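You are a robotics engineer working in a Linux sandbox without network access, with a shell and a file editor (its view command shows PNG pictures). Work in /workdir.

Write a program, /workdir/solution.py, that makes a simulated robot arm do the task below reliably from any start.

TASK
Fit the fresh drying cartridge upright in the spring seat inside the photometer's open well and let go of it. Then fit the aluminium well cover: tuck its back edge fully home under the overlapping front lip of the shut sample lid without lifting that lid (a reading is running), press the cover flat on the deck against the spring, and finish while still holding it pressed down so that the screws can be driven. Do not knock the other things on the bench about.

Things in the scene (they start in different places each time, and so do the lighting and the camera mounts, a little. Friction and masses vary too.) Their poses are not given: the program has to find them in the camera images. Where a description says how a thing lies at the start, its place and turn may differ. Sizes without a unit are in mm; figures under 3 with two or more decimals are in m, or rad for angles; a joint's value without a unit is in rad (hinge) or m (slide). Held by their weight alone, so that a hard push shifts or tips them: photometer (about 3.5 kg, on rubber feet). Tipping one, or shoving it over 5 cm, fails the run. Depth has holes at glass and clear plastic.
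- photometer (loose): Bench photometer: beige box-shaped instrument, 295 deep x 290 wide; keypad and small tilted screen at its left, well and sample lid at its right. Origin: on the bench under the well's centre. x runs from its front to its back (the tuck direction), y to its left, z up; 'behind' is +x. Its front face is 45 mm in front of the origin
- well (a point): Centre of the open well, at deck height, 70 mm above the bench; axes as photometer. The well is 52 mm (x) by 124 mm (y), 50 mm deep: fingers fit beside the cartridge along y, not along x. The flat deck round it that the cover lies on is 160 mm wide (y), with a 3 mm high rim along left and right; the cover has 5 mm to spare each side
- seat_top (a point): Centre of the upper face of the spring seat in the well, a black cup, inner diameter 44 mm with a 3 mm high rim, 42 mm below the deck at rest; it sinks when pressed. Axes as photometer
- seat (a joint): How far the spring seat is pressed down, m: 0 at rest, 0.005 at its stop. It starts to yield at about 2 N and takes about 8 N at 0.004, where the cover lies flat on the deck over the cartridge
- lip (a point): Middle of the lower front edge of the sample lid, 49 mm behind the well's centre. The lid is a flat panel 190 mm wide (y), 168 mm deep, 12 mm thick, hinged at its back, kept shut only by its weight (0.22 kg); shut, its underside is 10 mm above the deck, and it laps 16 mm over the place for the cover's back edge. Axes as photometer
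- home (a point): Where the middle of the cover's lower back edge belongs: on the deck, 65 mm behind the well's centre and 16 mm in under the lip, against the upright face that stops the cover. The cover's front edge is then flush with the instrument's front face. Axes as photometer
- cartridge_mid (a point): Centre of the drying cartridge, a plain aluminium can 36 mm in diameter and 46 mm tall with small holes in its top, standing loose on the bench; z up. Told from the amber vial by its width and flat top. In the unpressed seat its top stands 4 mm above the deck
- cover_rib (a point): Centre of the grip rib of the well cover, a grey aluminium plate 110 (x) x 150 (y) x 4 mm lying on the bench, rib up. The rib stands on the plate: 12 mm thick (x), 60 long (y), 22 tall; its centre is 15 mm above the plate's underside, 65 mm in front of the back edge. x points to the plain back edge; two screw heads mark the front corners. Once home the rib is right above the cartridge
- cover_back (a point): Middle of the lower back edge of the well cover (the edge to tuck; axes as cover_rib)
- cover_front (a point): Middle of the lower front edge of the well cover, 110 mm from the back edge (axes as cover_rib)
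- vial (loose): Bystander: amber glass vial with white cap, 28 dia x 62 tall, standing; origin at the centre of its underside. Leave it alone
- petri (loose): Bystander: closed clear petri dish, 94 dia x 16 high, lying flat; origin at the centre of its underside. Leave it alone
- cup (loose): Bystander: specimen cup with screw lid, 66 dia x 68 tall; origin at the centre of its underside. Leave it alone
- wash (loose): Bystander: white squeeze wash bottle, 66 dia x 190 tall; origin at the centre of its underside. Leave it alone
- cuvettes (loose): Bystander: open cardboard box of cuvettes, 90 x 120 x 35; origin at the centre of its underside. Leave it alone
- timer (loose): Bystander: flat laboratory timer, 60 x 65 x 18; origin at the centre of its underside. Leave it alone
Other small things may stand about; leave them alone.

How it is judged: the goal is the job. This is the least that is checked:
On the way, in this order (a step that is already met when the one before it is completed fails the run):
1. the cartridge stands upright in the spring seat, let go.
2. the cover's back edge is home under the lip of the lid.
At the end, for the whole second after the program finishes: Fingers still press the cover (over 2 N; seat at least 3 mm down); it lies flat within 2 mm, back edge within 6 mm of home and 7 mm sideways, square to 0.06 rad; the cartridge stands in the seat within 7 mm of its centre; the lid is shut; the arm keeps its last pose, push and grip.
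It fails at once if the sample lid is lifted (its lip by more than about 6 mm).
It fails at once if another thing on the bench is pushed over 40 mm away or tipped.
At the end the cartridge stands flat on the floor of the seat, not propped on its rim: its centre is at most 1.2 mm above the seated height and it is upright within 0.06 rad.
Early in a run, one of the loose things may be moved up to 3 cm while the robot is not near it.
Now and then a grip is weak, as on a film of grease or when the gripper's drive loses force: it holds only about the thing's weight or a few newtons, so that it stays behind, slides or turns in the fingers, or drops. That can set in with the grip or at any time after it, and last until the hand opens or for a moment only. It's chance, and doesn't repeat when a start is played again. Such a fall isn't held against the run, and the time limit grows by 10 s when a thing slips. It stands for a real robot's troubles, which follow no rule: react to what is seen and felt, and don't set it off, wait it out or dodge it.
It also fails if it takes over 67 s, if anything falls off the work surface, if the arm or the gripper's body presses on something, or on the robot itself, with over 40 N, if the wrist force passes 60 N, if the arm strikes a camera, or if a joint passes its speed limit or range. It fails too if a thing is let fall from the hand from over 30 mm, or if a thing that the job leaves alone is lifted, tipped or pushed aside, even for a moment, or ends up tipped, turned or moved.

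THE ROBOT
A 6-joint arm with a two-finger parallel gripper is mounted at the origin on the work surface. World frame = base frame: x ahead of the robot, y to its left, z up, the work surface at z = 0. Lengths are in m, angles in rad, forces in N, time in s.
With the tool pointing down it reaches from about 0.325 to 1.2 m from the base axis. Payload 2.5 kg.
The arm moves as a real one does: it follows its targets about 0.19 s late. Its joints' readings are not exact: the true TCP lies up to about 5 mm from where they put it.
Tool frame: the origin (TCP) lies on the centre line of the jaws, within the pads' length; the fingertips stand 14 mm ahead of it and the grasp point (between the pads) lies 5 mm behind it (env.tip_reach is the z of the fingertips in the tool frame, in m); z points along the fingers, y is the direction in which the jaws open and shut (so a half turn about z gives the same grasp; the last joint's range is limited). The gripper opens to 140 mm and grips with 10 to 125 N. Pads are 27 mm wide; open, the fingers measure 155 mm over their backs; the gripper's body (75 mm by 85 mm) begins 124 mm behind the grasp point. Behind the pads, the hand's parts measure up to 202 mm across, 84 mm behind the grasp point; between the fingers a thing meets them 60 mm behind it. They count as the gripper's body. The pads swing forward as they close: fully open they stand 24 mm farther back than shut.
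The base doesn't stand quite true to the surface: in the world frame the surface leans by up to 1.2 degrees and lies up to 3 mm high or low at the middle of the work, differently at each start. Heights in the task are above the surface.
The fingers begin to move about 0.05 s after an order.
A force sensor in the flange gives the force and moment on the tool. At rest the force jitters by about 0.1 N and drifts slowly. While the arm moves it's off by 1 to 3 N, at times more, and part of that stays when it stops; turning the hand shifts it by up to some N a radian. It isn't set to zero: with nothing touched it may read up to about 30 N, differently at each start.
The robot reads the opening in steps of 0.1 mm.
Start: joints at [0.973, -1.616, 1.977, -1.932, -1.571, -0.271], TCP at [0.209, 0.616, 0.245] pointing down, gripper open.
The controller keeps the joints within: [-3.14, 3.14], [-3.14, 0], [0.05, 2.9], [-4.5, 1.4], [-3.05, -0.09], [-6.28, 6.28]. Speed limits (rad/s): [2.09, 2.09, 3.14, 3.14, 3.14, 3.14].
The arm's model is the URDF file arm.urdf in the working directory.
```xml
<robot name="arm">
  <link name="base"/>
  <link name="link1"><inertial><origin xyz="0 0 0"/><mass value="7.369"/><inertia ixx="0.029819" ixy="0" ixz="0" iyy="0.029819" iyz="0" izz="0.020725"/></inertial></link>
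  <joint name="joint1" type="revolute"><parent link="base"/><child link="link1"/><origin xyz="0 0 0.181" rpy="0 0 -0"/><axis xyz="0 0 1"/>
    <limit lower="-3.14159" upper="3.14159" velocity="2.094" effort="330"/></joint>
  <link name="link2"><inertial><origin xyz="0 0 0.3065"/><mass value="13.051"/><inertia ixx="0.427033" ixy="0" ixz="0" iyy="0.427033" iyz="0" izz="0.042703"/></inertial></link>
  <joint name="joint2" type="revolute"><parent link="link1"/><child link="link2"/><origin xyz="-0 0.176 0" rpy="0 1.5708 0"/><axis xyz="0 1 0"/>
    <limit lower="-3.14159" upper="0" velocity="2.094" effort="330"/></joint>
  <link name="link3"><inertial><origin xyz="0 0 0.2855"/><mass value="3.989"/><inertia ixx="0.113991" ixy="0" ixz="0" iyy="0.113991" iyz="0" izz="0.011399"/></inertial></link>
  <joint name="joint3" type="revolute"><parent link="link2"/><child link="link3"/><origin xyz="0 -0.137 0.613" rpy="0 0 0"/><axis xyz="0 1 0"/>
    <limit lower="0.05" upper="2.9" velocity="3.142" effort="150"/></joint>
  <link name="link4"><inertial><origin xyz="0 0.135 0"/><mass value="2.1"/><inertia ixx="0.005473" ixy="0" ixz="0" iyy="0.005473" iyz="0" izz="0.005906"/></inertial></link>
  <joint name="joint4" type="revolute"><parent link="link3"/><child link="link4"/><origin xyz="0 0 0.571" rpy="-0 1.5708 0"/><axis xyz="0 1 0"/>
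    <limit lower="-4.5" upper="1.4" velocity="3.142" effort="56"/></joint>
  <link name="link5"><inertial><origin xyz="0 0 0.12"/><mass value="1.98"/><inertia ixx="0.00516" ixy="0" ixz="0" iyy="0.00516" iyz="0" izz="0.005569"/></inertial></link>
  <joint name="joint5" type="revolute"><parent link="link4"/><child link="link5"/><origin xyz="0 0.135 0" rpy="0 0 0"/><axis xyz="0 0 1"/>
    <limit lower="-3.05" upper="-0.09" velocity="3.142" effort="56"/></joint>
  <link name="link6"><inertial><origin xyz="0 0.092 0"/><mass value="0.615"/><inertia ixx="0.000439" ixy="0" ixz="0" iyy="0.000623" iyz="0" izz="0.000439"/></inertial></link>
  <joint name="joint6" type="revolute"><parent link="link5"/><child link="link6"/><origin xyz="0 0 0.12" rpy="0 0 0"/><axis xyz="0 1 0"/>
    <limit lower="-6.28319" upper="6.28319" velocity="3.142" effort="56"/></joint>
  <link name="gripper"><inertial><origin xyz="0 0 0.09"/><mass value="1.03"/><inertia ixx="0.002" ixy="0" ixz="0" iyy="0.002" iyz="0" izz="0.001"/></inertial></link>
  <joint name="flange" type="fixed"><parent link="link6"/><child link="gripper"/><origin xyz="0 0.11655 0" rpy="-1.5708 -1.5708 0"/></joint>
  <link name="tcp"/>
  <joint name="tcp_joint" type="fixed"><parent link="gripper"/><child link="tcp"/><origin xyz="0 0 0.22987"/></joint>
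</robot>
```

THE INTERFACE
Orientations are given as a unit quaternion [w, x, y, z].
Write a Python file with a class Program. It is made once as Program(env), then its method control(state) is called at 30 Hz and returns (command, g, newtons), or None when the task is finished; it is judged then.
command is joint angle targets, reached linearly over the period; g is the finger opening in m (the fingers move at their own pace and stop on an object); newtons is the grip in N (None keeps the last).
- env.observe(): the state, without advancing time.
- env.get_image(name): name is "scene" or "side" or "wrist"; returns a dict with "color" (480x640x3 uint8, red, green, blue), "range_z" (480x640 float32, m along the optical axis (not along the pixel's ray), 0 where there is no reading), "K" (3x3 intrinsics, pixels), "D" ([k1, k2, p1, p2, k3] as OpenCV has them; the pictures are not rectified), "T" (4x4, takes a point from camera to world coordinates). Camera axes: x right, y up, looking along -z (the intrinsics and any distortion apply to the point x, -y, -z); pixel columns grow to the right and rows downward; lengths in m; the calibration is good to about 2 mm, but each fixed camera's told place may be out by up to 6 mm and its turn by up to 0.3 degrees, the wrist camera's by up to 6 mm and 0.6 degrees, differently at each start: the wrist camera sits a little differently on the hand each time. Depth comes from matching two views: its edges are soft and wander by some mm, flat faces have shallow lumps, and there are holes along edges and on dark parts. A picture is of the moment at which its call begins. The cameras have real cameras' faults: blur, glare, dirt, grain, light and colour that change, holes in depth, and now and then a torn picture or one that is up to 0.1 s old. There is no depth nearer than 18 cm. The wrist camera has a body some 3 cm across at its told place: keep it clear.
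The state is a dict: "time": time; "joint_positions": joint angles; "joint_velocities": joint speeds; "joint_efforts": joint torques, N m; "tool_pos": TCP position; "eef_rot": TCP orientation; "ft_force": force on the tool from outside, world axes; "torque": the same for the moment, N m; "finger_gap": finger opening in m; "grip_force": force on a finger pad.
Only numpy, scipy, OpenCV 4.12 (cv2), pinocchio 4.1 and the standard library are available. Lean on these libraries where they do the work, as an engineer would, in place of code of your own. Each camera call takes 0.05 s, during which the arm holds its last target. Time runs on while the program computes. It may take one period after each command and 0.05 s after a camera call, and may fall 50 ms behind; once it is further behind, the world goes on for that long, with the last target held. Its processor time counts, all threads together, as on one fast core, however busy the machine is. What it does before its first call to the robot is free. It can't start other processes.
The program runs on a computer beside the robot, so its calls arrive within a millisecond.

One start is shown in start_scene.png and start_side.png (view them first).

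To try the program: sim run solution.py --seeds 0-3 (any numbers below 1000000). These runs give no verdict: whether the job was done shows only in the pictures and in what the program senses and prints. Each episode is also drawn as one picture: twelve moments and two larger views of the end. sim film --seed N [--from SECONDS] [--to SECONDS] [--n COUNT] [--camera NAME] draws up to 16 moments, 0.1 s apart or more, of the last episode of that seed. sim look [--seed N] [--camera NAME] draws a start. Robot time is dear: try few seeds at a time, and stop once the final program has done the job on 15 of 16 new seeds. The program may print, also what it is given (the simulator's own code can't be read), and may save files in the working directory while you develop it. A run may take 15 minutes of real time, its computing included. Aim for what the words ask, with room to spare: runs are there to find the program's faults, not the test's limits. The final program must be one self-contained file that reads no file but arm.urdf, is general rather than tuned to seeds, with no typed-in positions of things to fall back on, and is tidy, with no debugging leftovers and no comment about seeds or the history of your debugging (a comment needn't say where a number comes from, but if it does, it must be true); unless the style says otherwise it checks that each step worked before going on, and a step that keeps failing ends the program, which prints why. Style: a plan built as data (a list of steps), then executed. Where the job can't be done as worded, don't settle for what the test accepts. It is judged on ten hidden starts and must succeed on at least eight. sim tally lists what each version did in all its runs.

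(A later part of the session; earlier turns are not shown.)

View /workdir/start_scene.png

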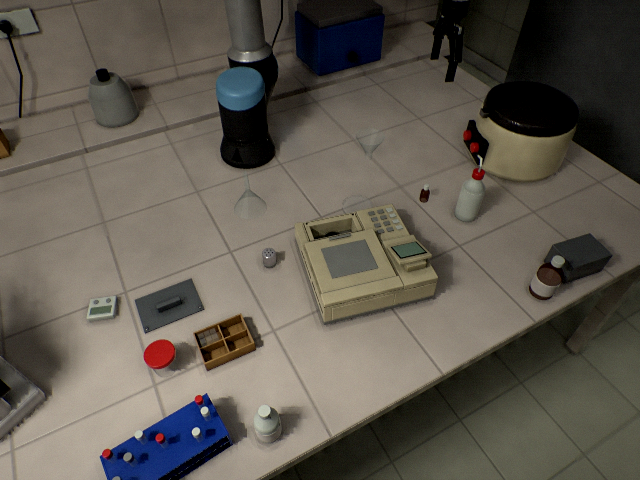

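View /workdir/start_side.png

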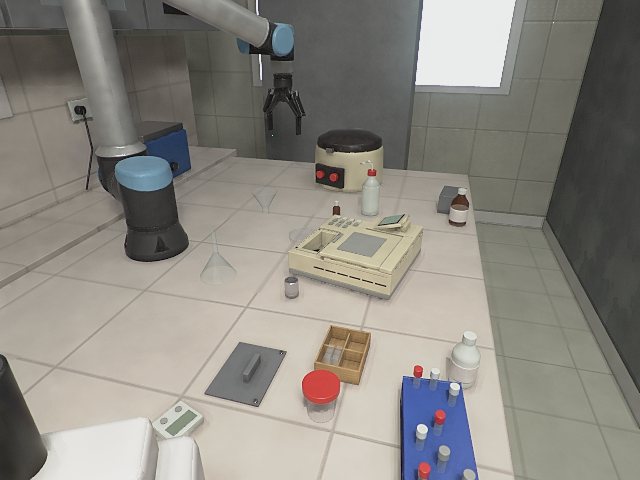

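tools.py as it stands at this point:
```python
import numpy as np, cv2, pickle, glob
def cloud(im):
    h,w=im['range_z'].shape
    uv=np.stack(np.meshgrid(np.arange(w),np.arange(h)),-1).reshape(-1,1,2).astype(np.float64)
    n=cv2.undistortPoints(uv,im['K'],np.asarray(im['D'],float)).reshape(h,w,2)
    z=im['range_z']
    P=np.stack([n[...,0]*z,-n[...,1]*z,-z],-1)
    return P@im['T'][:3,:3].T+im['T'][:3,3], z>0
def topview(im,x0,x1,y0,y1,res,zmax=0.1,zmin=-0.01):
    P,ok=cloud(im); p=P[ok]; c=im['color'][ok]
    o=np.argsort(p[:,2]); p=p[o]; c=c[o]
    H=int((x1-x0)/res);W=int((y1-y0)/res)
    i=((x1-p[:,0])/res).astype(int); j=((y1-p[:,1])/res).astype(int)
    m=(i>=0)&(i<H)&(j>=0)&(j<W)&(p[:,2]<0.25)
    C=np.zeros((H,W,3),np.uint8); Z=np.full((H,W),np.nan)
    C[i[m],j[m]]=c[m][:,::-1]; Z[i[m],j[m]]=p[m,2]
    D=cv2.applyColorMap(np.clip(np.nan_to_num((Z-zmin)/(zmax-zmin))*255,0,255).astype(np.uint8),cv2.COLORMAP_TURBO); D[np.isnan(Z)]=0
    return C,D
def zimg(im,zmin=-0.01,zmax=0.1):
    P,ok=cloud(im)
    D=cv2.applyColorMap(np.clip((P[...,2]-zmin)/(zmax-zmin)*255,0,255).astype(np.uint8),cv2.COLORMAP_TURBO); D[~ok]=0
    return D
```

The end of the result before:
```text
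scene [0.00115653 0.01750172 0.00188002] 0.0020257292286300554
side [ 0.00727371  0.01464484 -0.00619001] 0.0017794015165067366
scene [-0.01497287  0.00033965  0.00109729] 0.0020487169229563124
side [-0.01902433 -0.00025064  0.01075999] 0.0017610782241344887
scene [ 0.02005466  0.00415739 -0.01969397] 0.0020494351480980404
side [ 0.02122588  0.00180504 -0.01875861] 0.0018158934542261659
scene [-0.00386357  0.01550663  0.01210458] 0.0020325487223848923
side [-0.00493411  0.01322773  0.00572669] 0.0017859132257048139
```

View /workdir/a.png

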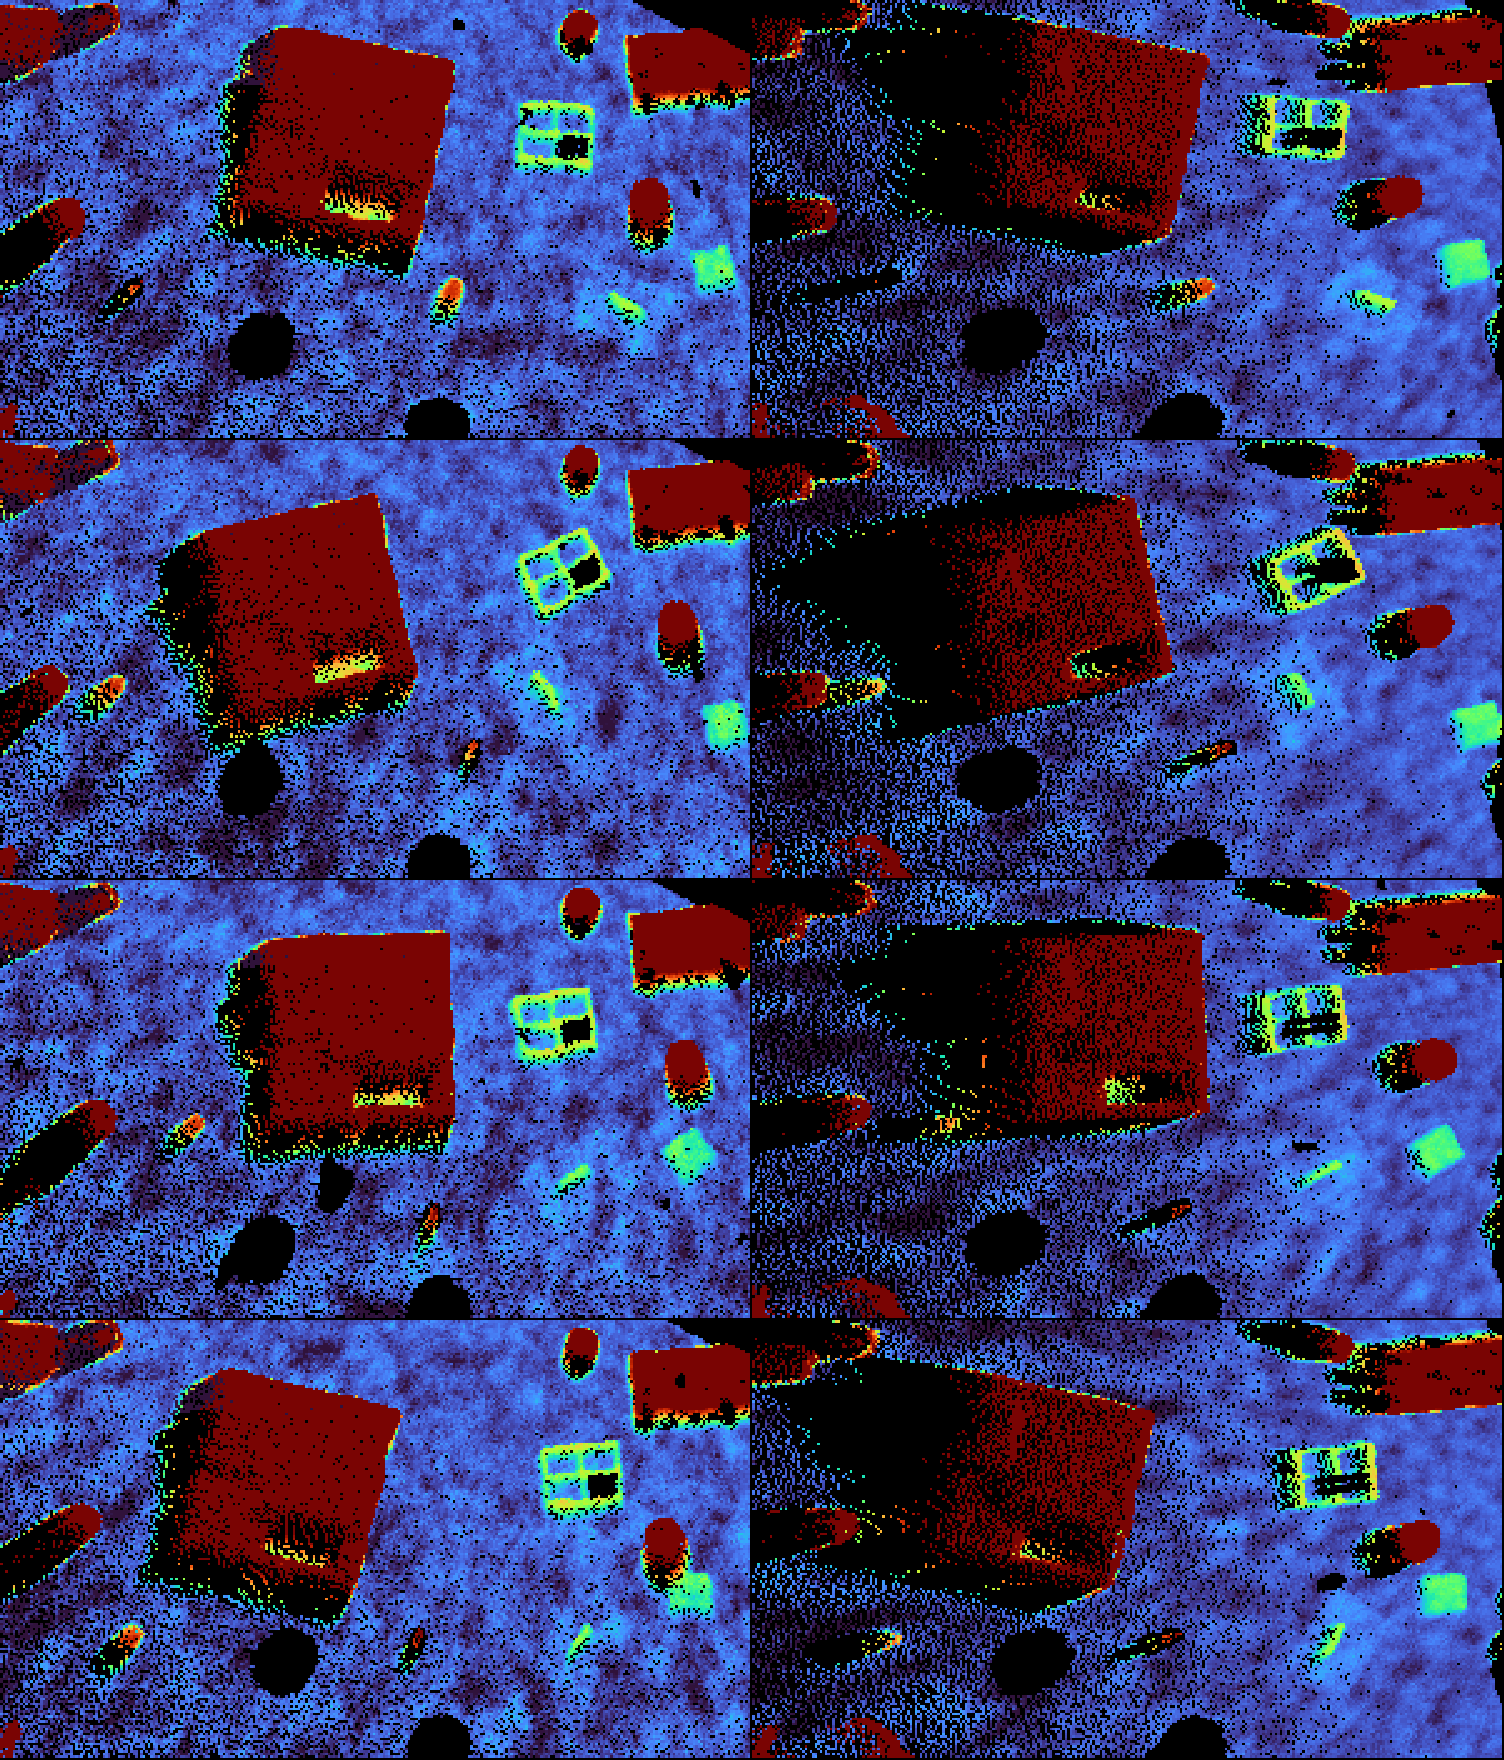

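```bash
cd /workdir; cat > mot.py <<'E'
import numpy as np, pickle, time, pinocchio as pin
from scipy.spatial.transform import Rotation as Rot
def down(yaw):
    c,s=np.cos(yaw),np.sin(yaw)
    return np.array([[c,s,0],[s,-c,0],[0,0,-1.]])
class Base:
    def __init__(s,env):
        s.env=env; s.m=pin.buildModelFromUrdf('arm.urdf'); s.d=s.m.createData(); s.f=s.m.getFrameId('tcp')
        s.st=env.observe(); s.q=s.st['joint_positions'].copy(); s.g=.14; s.n=40
        pin.framesForwardKinematics(s.m,s.d,s.q); M=s.d.oMf[s.f]; s.p=M.translation.copy(); s.R=M.rotation.copy()
        s.gen=s.run(); s.out={}; s.log=[]
    def ik(s,p,R):
        q=s.q.copy(); G=pin.SE3(R,p)
        for _ in range(20):
            pin.framesForwardKinematics(s.m,s.d,q); e=pin.log6(s.d.oMf[s.f].actInv(G)).vector
            if np.abs(e).max()<1e-7: break
            q=q+np.linalg.solve(pin.computeFrameJacobian(s.m,s.d,q,s.f),e)
        s.q=q; s.p=p; s.R=R
    def move(s,p,R,T):
        p0,R0=s.p,s.R; p=np.array(p,float); w=pin.log3(R@R0.T); n=int(T*30)
        for i in range(1,n+1):
            u=i/n; u=u**3*(10-15*u+6*u*u); s.ik(p0+(p-p0)*u,pin.exp3(w*u)@R0); yield
    def wait(s,T):
        for _ in range(int(T*30)): yield
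    def snap(s,name,cam='wrist'):
        im=s.env.get_image(cam); im['st']=s.st; s.out[name]=im
    def control(s,st):
        s.st=st; s.log.append(dict(st,cp=s.p,cR=s.R,cg=s.g))
        try: next(s.gen)
        except StopIteration:
            s.out['log']=s.log; pickle.dump(s.out,open('data/%s.pkl'%s.name,'wb')); return None
        return s.q,s.g,s.n
E
cat mot.py > ex1.py; cat >> ex1.py <<'E'
class Program(Base):
    name='ex1'
    def run(s):
        yw=-0.23
        yield from s.move([.55,.1,.30],down(yw),2.5); yield from s.wait(.5); s.snap('over')
        yield from s.move([.63,.024,.16],down(yw),1.2); yield from s.wait(.5); s.snap('well0')
        s.g=.07; yield from s.wait(1); s.snap('well1')
        s.g=.036; yield from s.wait(.6); s.snap('well2')
        s.g=.0; yield from s.wait(.6); s.snap('well3')
        s.g=.14
        yield from s.move([.63,.024,.16],down(yw+np.pi/2),1.5); yield from s.wait(.5); s.snap('well90')
        yield from s.move([.489,-.123,.16],down(yw),1.5); yield from s.wait(.5); s.snap('cart0')
        yield from s.move([.489,-.123,.09],down(yw),1); yield from s.wait(.5); s.snap('cart1')
        yield from s.move([.462,-.3,.16],down(yw),1)
        yield from s.move([.462,-.4,.14],down(yw),1); yield from s.wait(.5); s.snap('cov0')
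        yield from s.move([.462,-.4,.08],down(yw-.9),1.2); yield from s.wait(.5); s.snap('cov1')
E
sim run ex1.py --seeds 2; python3 -c "
from tools import *
d=pickle.load(open('data/ex1.pkl','rb'))
ks=[k for k in d if k!='log']
for o,kk in (('a',ks[:3]),('b',ks[3:6]),('c',ks[6:])):
  cv2.imwrite(o+'.png',np.vstack([np.hstack([d[n]['color'][...,::-1],zimg(d[n],-.01,.11 if o!='c' else .05)]) for n in kk]))
"
```

View /workdir/a.png

View /workdir/b.png

View /workdir/c.png

```text
seed 2: ran (18.4 s)
  peaks (forces smoothed over 0.04 s; joint_speed as a share of its limit): {'wrist_N': 1.48, 'joint_speed': 0.6}
seed 2 drawn, picture: /workdir/pics/film_5_2.png
1 run
```

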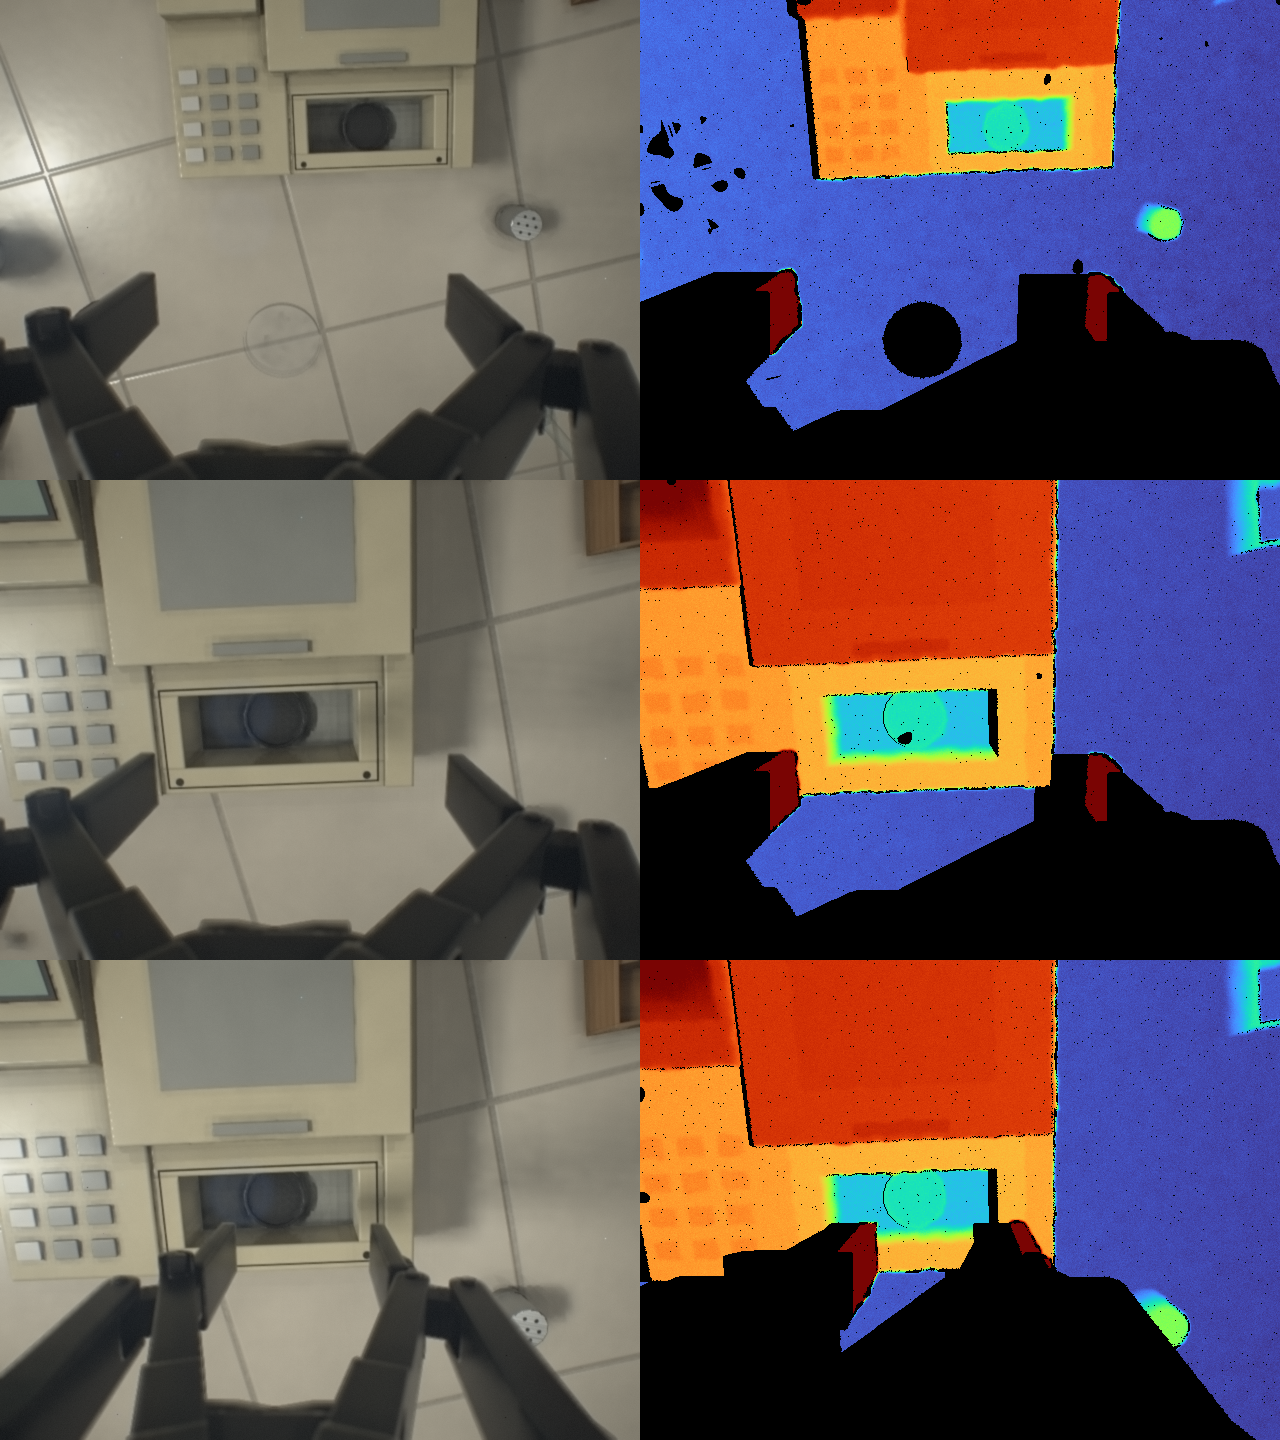

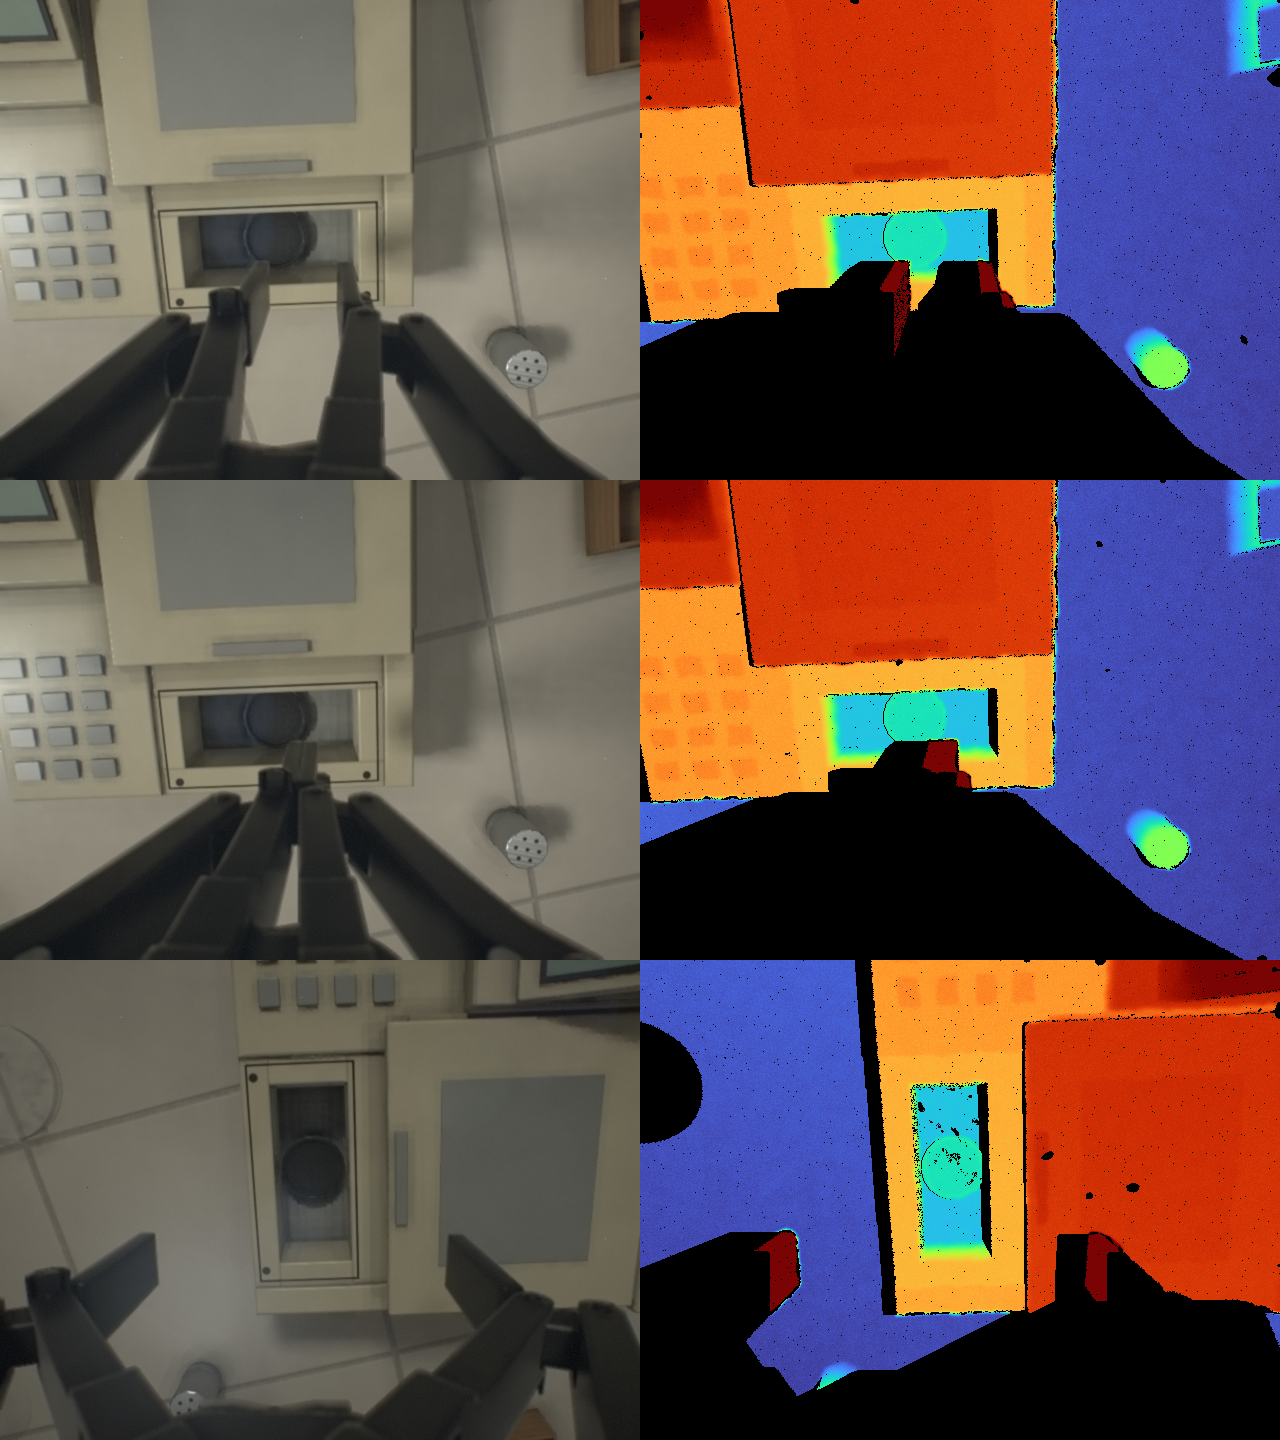

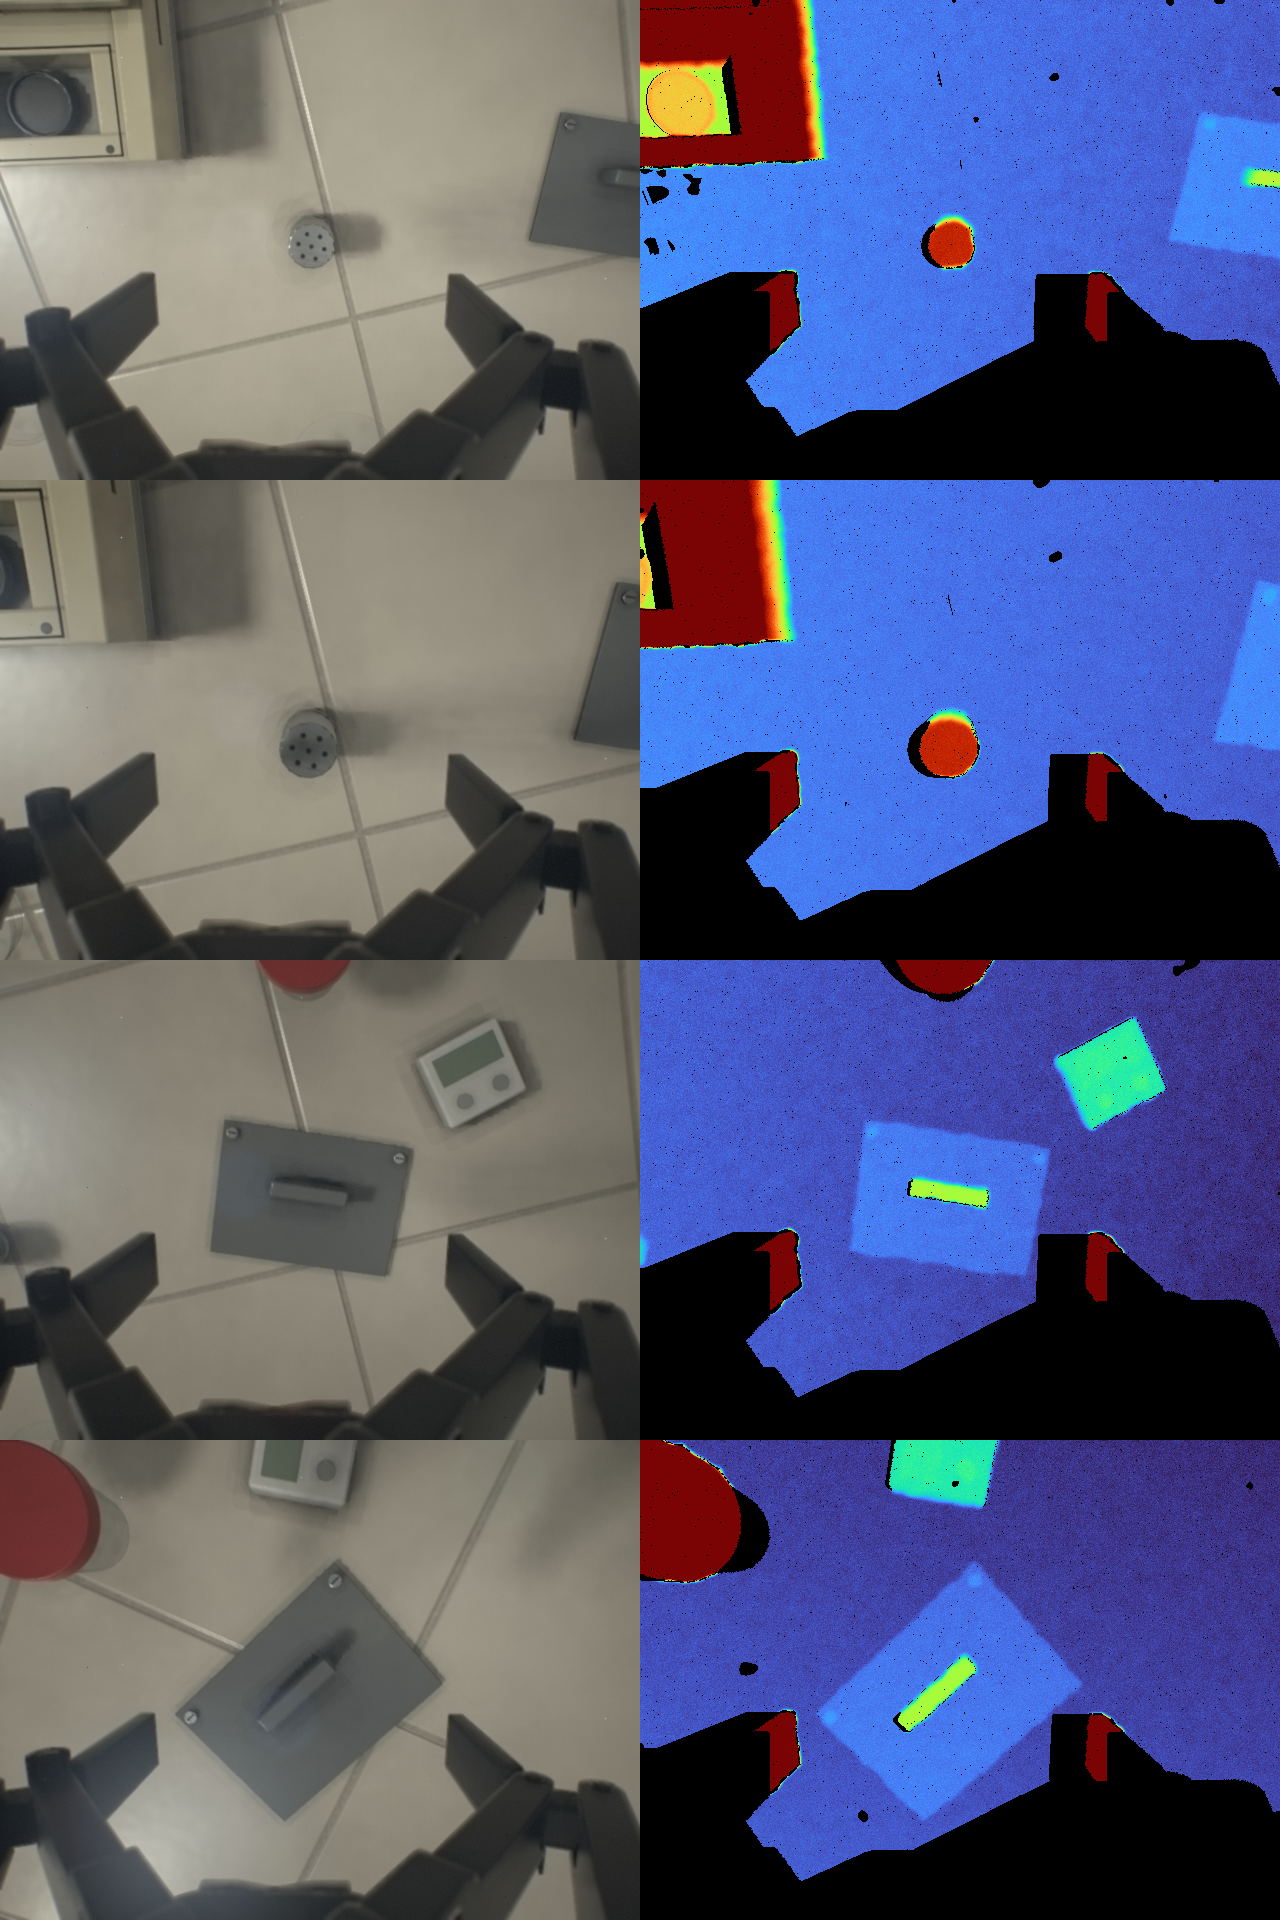

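```bash
cd /workdir; cat > t2.py <<'E'
from tools import *
from scipy.spatial.transform import Rotation as Rot
np.set_printoptions(precision=2,suppress=True)
def toolpts(im,st):
    P,ok=cloud(im); q=st['eef_rot']; R=Rot.from_quat([*q[1:],q[0]]).as_matrix()
    return (P[ok]-st['tool_pos'])@R*1000
d=pickle.load(open('data/ex1.pkl','rb'))
items=[(d[k],d[k]['st']) for k in ('well0','well1','well2','well3')]
for f in sorted(glob.glob('data/start*')):
    e=pickle.load(open(f,'rb')); items.append((e['wrist'][0],e['st']))
rows=[]
for im,st in items:
    p=toolpts(im,st); p=p[(p[:,2]<30)&(abs(p[:,0])<30)&(abs(p[:,1])<100)]
    I=np.zeros((240,1600,3),np.uint8)
    for k in range(-100,101,10):
        cv2.line(I,(int(400+k*4),0),(int(400+k*4),240),(60,60,60) if k else (0,0,255)); cv2.line(I,(int(1200+k*4),0),(int(1200+k*4),240),(60,60,60) if k else (0,0,255))
        cv2.line(I,(0,120+4*k),(1600,120+4*k),(60,60,60) if k else (0,0,255))
    for x,y,z in p:
        I[int(np.clip(120-4*x,0,239)),int(400+4*y)]=255; I[int(np.clip(140+4*z,0,239))-20,int(1200+4*y)]=255
    rows.append(I); print(st['finger_gap'])
cv2.imwrite('a.png',np.vstack(rows))
cv2.imwrite('b.png',np.vstack([np.hstack(topview(d[n],0.56,0.76,-0.15,0.2,0.0005,.1,.02)) for n in ('over','well0','well90')]))
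L=d['log']
for l in L[::10]: print('%.2f'%l['time'],(l['tool_pos']-l['cp'])*1000,l['ft_force'],l['torque'],'%.1f'%(l['finger_gap']*1000),l['grip_force'])
E
python3 t2.py
```

View /workdir/a.png

View /workdir/b.png

```text
0.139944
0.069972
0.036057
0.0
0.139944
0.139944
0.139944
0.139944
0.00 [-0.    0.    0.01] [ -0.36  -3.13 -12.75] [ 0.11  0.18 -0.04] 139.9 0.0
0.33 [-5.2   7.86 -0.84] [ -0.68  -2.98 -13.3 ] [ 0.17  0.23 -0.05] 139.9 0.0
0.67 [-21.73  33.13  -3.53] [ -0.72  -1.36 -13.18] [ 0.23  0.24 -0.05] 139.9 0.0
1.00 [-37.62  58.92  -5.92] [ -1.27  -2.33 -11.67] [ 0.25  0.18 -0.06] 139.9 0.0
1.33 [-44.46  71.28  -7.15] [ -1.28  -5.63 -15.07] [ 0.23  0.11 -0.04] 139.9 0.0
1.67 [-39.85  64.55  -6.61] [ -3.67  -4.34 -13.7 ] [ 0.17 -0.03 -0.05] 139.9 0.0
2.00 [-25.47  41.01  -4.17] [ -4.47  -4.06 -13.16] [ 0.12 -0.13 -0.04] 139.9 0.0
2.33 [-8.28 13.13 -1.35] [ -2.95  -4.9  -13.1 ] [ 0.11 -0.16 -0.03] 139.9 0.0
2.67 [-0.5   0.8  -0.09] [ -4.14  -4.84 -12.78] [ 0.2  -0.1  -0.04] 139.9 0.0
3.00 [-0.02  0.03  0.  ] [ -3.59  -4.56 -12.56] [ 0.22 -0.09 -0.02] 139.9 0.0
3.38 [-8.22  7.96 14.84] [ -4.12  -4.35 -11.77] [ 0.28 -0.04 -0.02] 139.9 0.0
3.72 [-20.91  20.56  38.02] [ -4.34  -5.29 -11.75] [ 0.26 -0.07 -0.04] 139.9 0.0
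4.05 [-13.36  13.14  24.09] [ -1.73  -5.79 -14.17] [ 0.15 -0.15 -0.03] 139.9 0.0
4.38 [-1.25  1.11  1.91] [ -3.47  -4.81 -12.7 ] [ 0.18 -0.1  -0.04] 139.9 0.0
4.72 [-0.04  0.04  0.07] [ -3.46  -4.46 -12.1 ] [ 0.2  -0.09 -0.02] 139.9 0.0
5.10 [ 0.   -0.    0.01] [ -3.38  -4.4  -12.45] [ 0.2  -0.09 -0.05] 80.2 0.0
5.43 [ 0.   -0.    0.01] [ -3.48  -4.28 -12.1 ] [ 0.2  -0.09 -0.02] 70.0 0.0
5.77 [0. 0. 0.] [ -3.53  -4.51 -12.08] [ 0.21 -0.08 -0.03] 70.0 0.0
6.15 [0.   0.   0.01] [ -3.51  -4.26 -12.14] [ 0.21 -0.09 -0.02] 36.1 0.0
6.53 [0.   0.   0.01] [ -3.32  -4.42 -12.13] [ 0.21 -0.09 -0.03] 36.1 0.0
6.87 [0.   0.   0.01] [ -3.46  -4.5  -12.1 ] [ 0.2  -0.09 -0.02] 0.0 0.0
7.25 [0.   0.   0.01] [ -3.66  -4.42 -12.42] [ 0.21 -0.09 -0.04] 9.9 0.0
7.58 [-0.  0.  0.] [ -3.26  -4.87 -11.73] [ 0.22 -0.07 -0.04] 93.2 0.0
7.92 [0.   0.   0.01] [ -2.76  -5.15 -12.44] [ 0.23  0.01 -0.04] 139.9 0.0
8.25 [-0. -0.  0.] [ -0.87  -3.57 -12.53] [ 0.16  0.12 -0.05] 139.9 0.0
8.58 [ 0.   -0.    0.01] [ -0.25  -3.6  -13.66] [ 0.09  0.19 -0.04] 139.9 0.0
8.92 [-0. -0.  0.] [  0.05  -3.28 -12.75] [ 0.09  0.19 -0.04] 139.9 0.0
9.30 [0.37 0.39 0.01] [  0.    -3.14 -12.83] [ 0.08  0.17 -0.05] 139.9 0.0
9.63 [14.34 14.87  0.02] [  0.6   -3.62 -13.1 ] [ 0.17  0.12 -0.03] 139.9 0.0
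9.97 [30.44 31.03  0.22] [ -0.73  -4.96 -10.87] [ 0.24  0.09 -0.05] 139.9 0.0
10.30 [26.33 26.44  0.29] [ -1.45  -5.84 -13.86] [ 0.17  0.05 -0.05] 139.9 0.0
10.63 [7.2  7.18 0.1 ] [ -3.63  -5.06 -14.16] [ 0.14  0.   -0.04] 139.9 0.0
10.97 [0.32 0.3  0.02] [ -3.58  -4.65 -12.91] [ 0.21 -0.08 -0.02] 139.9 0.0
11.35 [0.01 0.01 0.6 ] [ -3.41  -4.77 -12.51] [ 0.21 -0.09 -0.03] 139.9 0.0
11.68 [ 0.19 -0.11 17.26] [ -3.96  -4.99 -12.29] [ 0.21 -0.1  -0.03] 139.9 0.0
12.02 [ 0.17 -0.11 18.78] [ -3.92  -4.67 -13.1 ] [ 0.22 -0.09 -0.02] 139.9 0.0
12.35 [-0.09  0.05  2.08] [ -3.35  -4.8  -12.66] [ 0.21 -0.09 -0.01] 139.9 0.0
12.68 [-0.    0.    0.07] [ -3.93  -4.92 -12.49] [ 0.22 -0.1  -0.03] 139.9 0.0
13.07 [ 2.68 18.26 -7.27] [ -3.28  -3.42 -13.43] [ 0.36 -0.11 -0.05] 139.9 0.0
13.40 [  9.45  56.7  -22.57] [ -3.05  -4.04 -13.49] [ 0.3  -0.12 -0.03] 139.9 0.0
13.73 [ 4.42 22.89 -9.03] [ -4.01  -6.17 -12.61] [ 0.   -0.07 -0.03] 139.9 0.0
14.07 [ 0.25 11.27  1.69] [ -3.34  -4.13 -12.54] [ 0.28 -0.08 -0.03] 139.9 0.0
14.40 [ 0.25 32.09  6.56] [ -3.3   -4.95 -13.42] [ 0.26 -0.08 -0.02] 139.9 0.0
14.73 [ 0.15 13.07  2.7 ] [ -3.93  -4.88 -12.35] [ 0.11 -0.09 -0.04] 139.9 0.0
15.07 [-0.01  0.59  0.1 ] [ -4.16  -4.06 -12.43] [ 0.2  -0.08 -0.05] 139.9 0.0
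15.45 [-0.    0.01  0.31] [ -4.    -4.24 -12.41] [ 0.22 -0.1  -0.04] 139.9 0.0
15.78 [ 0.07 -0.1  10.23] [ -4.26  -4.01 -11.4 ] [ 0.22 -0.11 -0.02] 139.9 0.0
16.12 [ 0.08 -0.11 16.24] [ -5.5   -3.56 -13.  ] [ 0.17 -0.18 -0.01] 139.9 0.0
16.45 [-0.03  0.04  6.33] [ -5.39  -3.25 -13.4 ] [ 0.12 -0.22 -0.  ] 139.9 0.0
16.78 [-0.02  0.03  0.3 ] [ -5.76  -3.54 -12.85] [ 0.08 -0.24  0.03] 139.9 0.0
```

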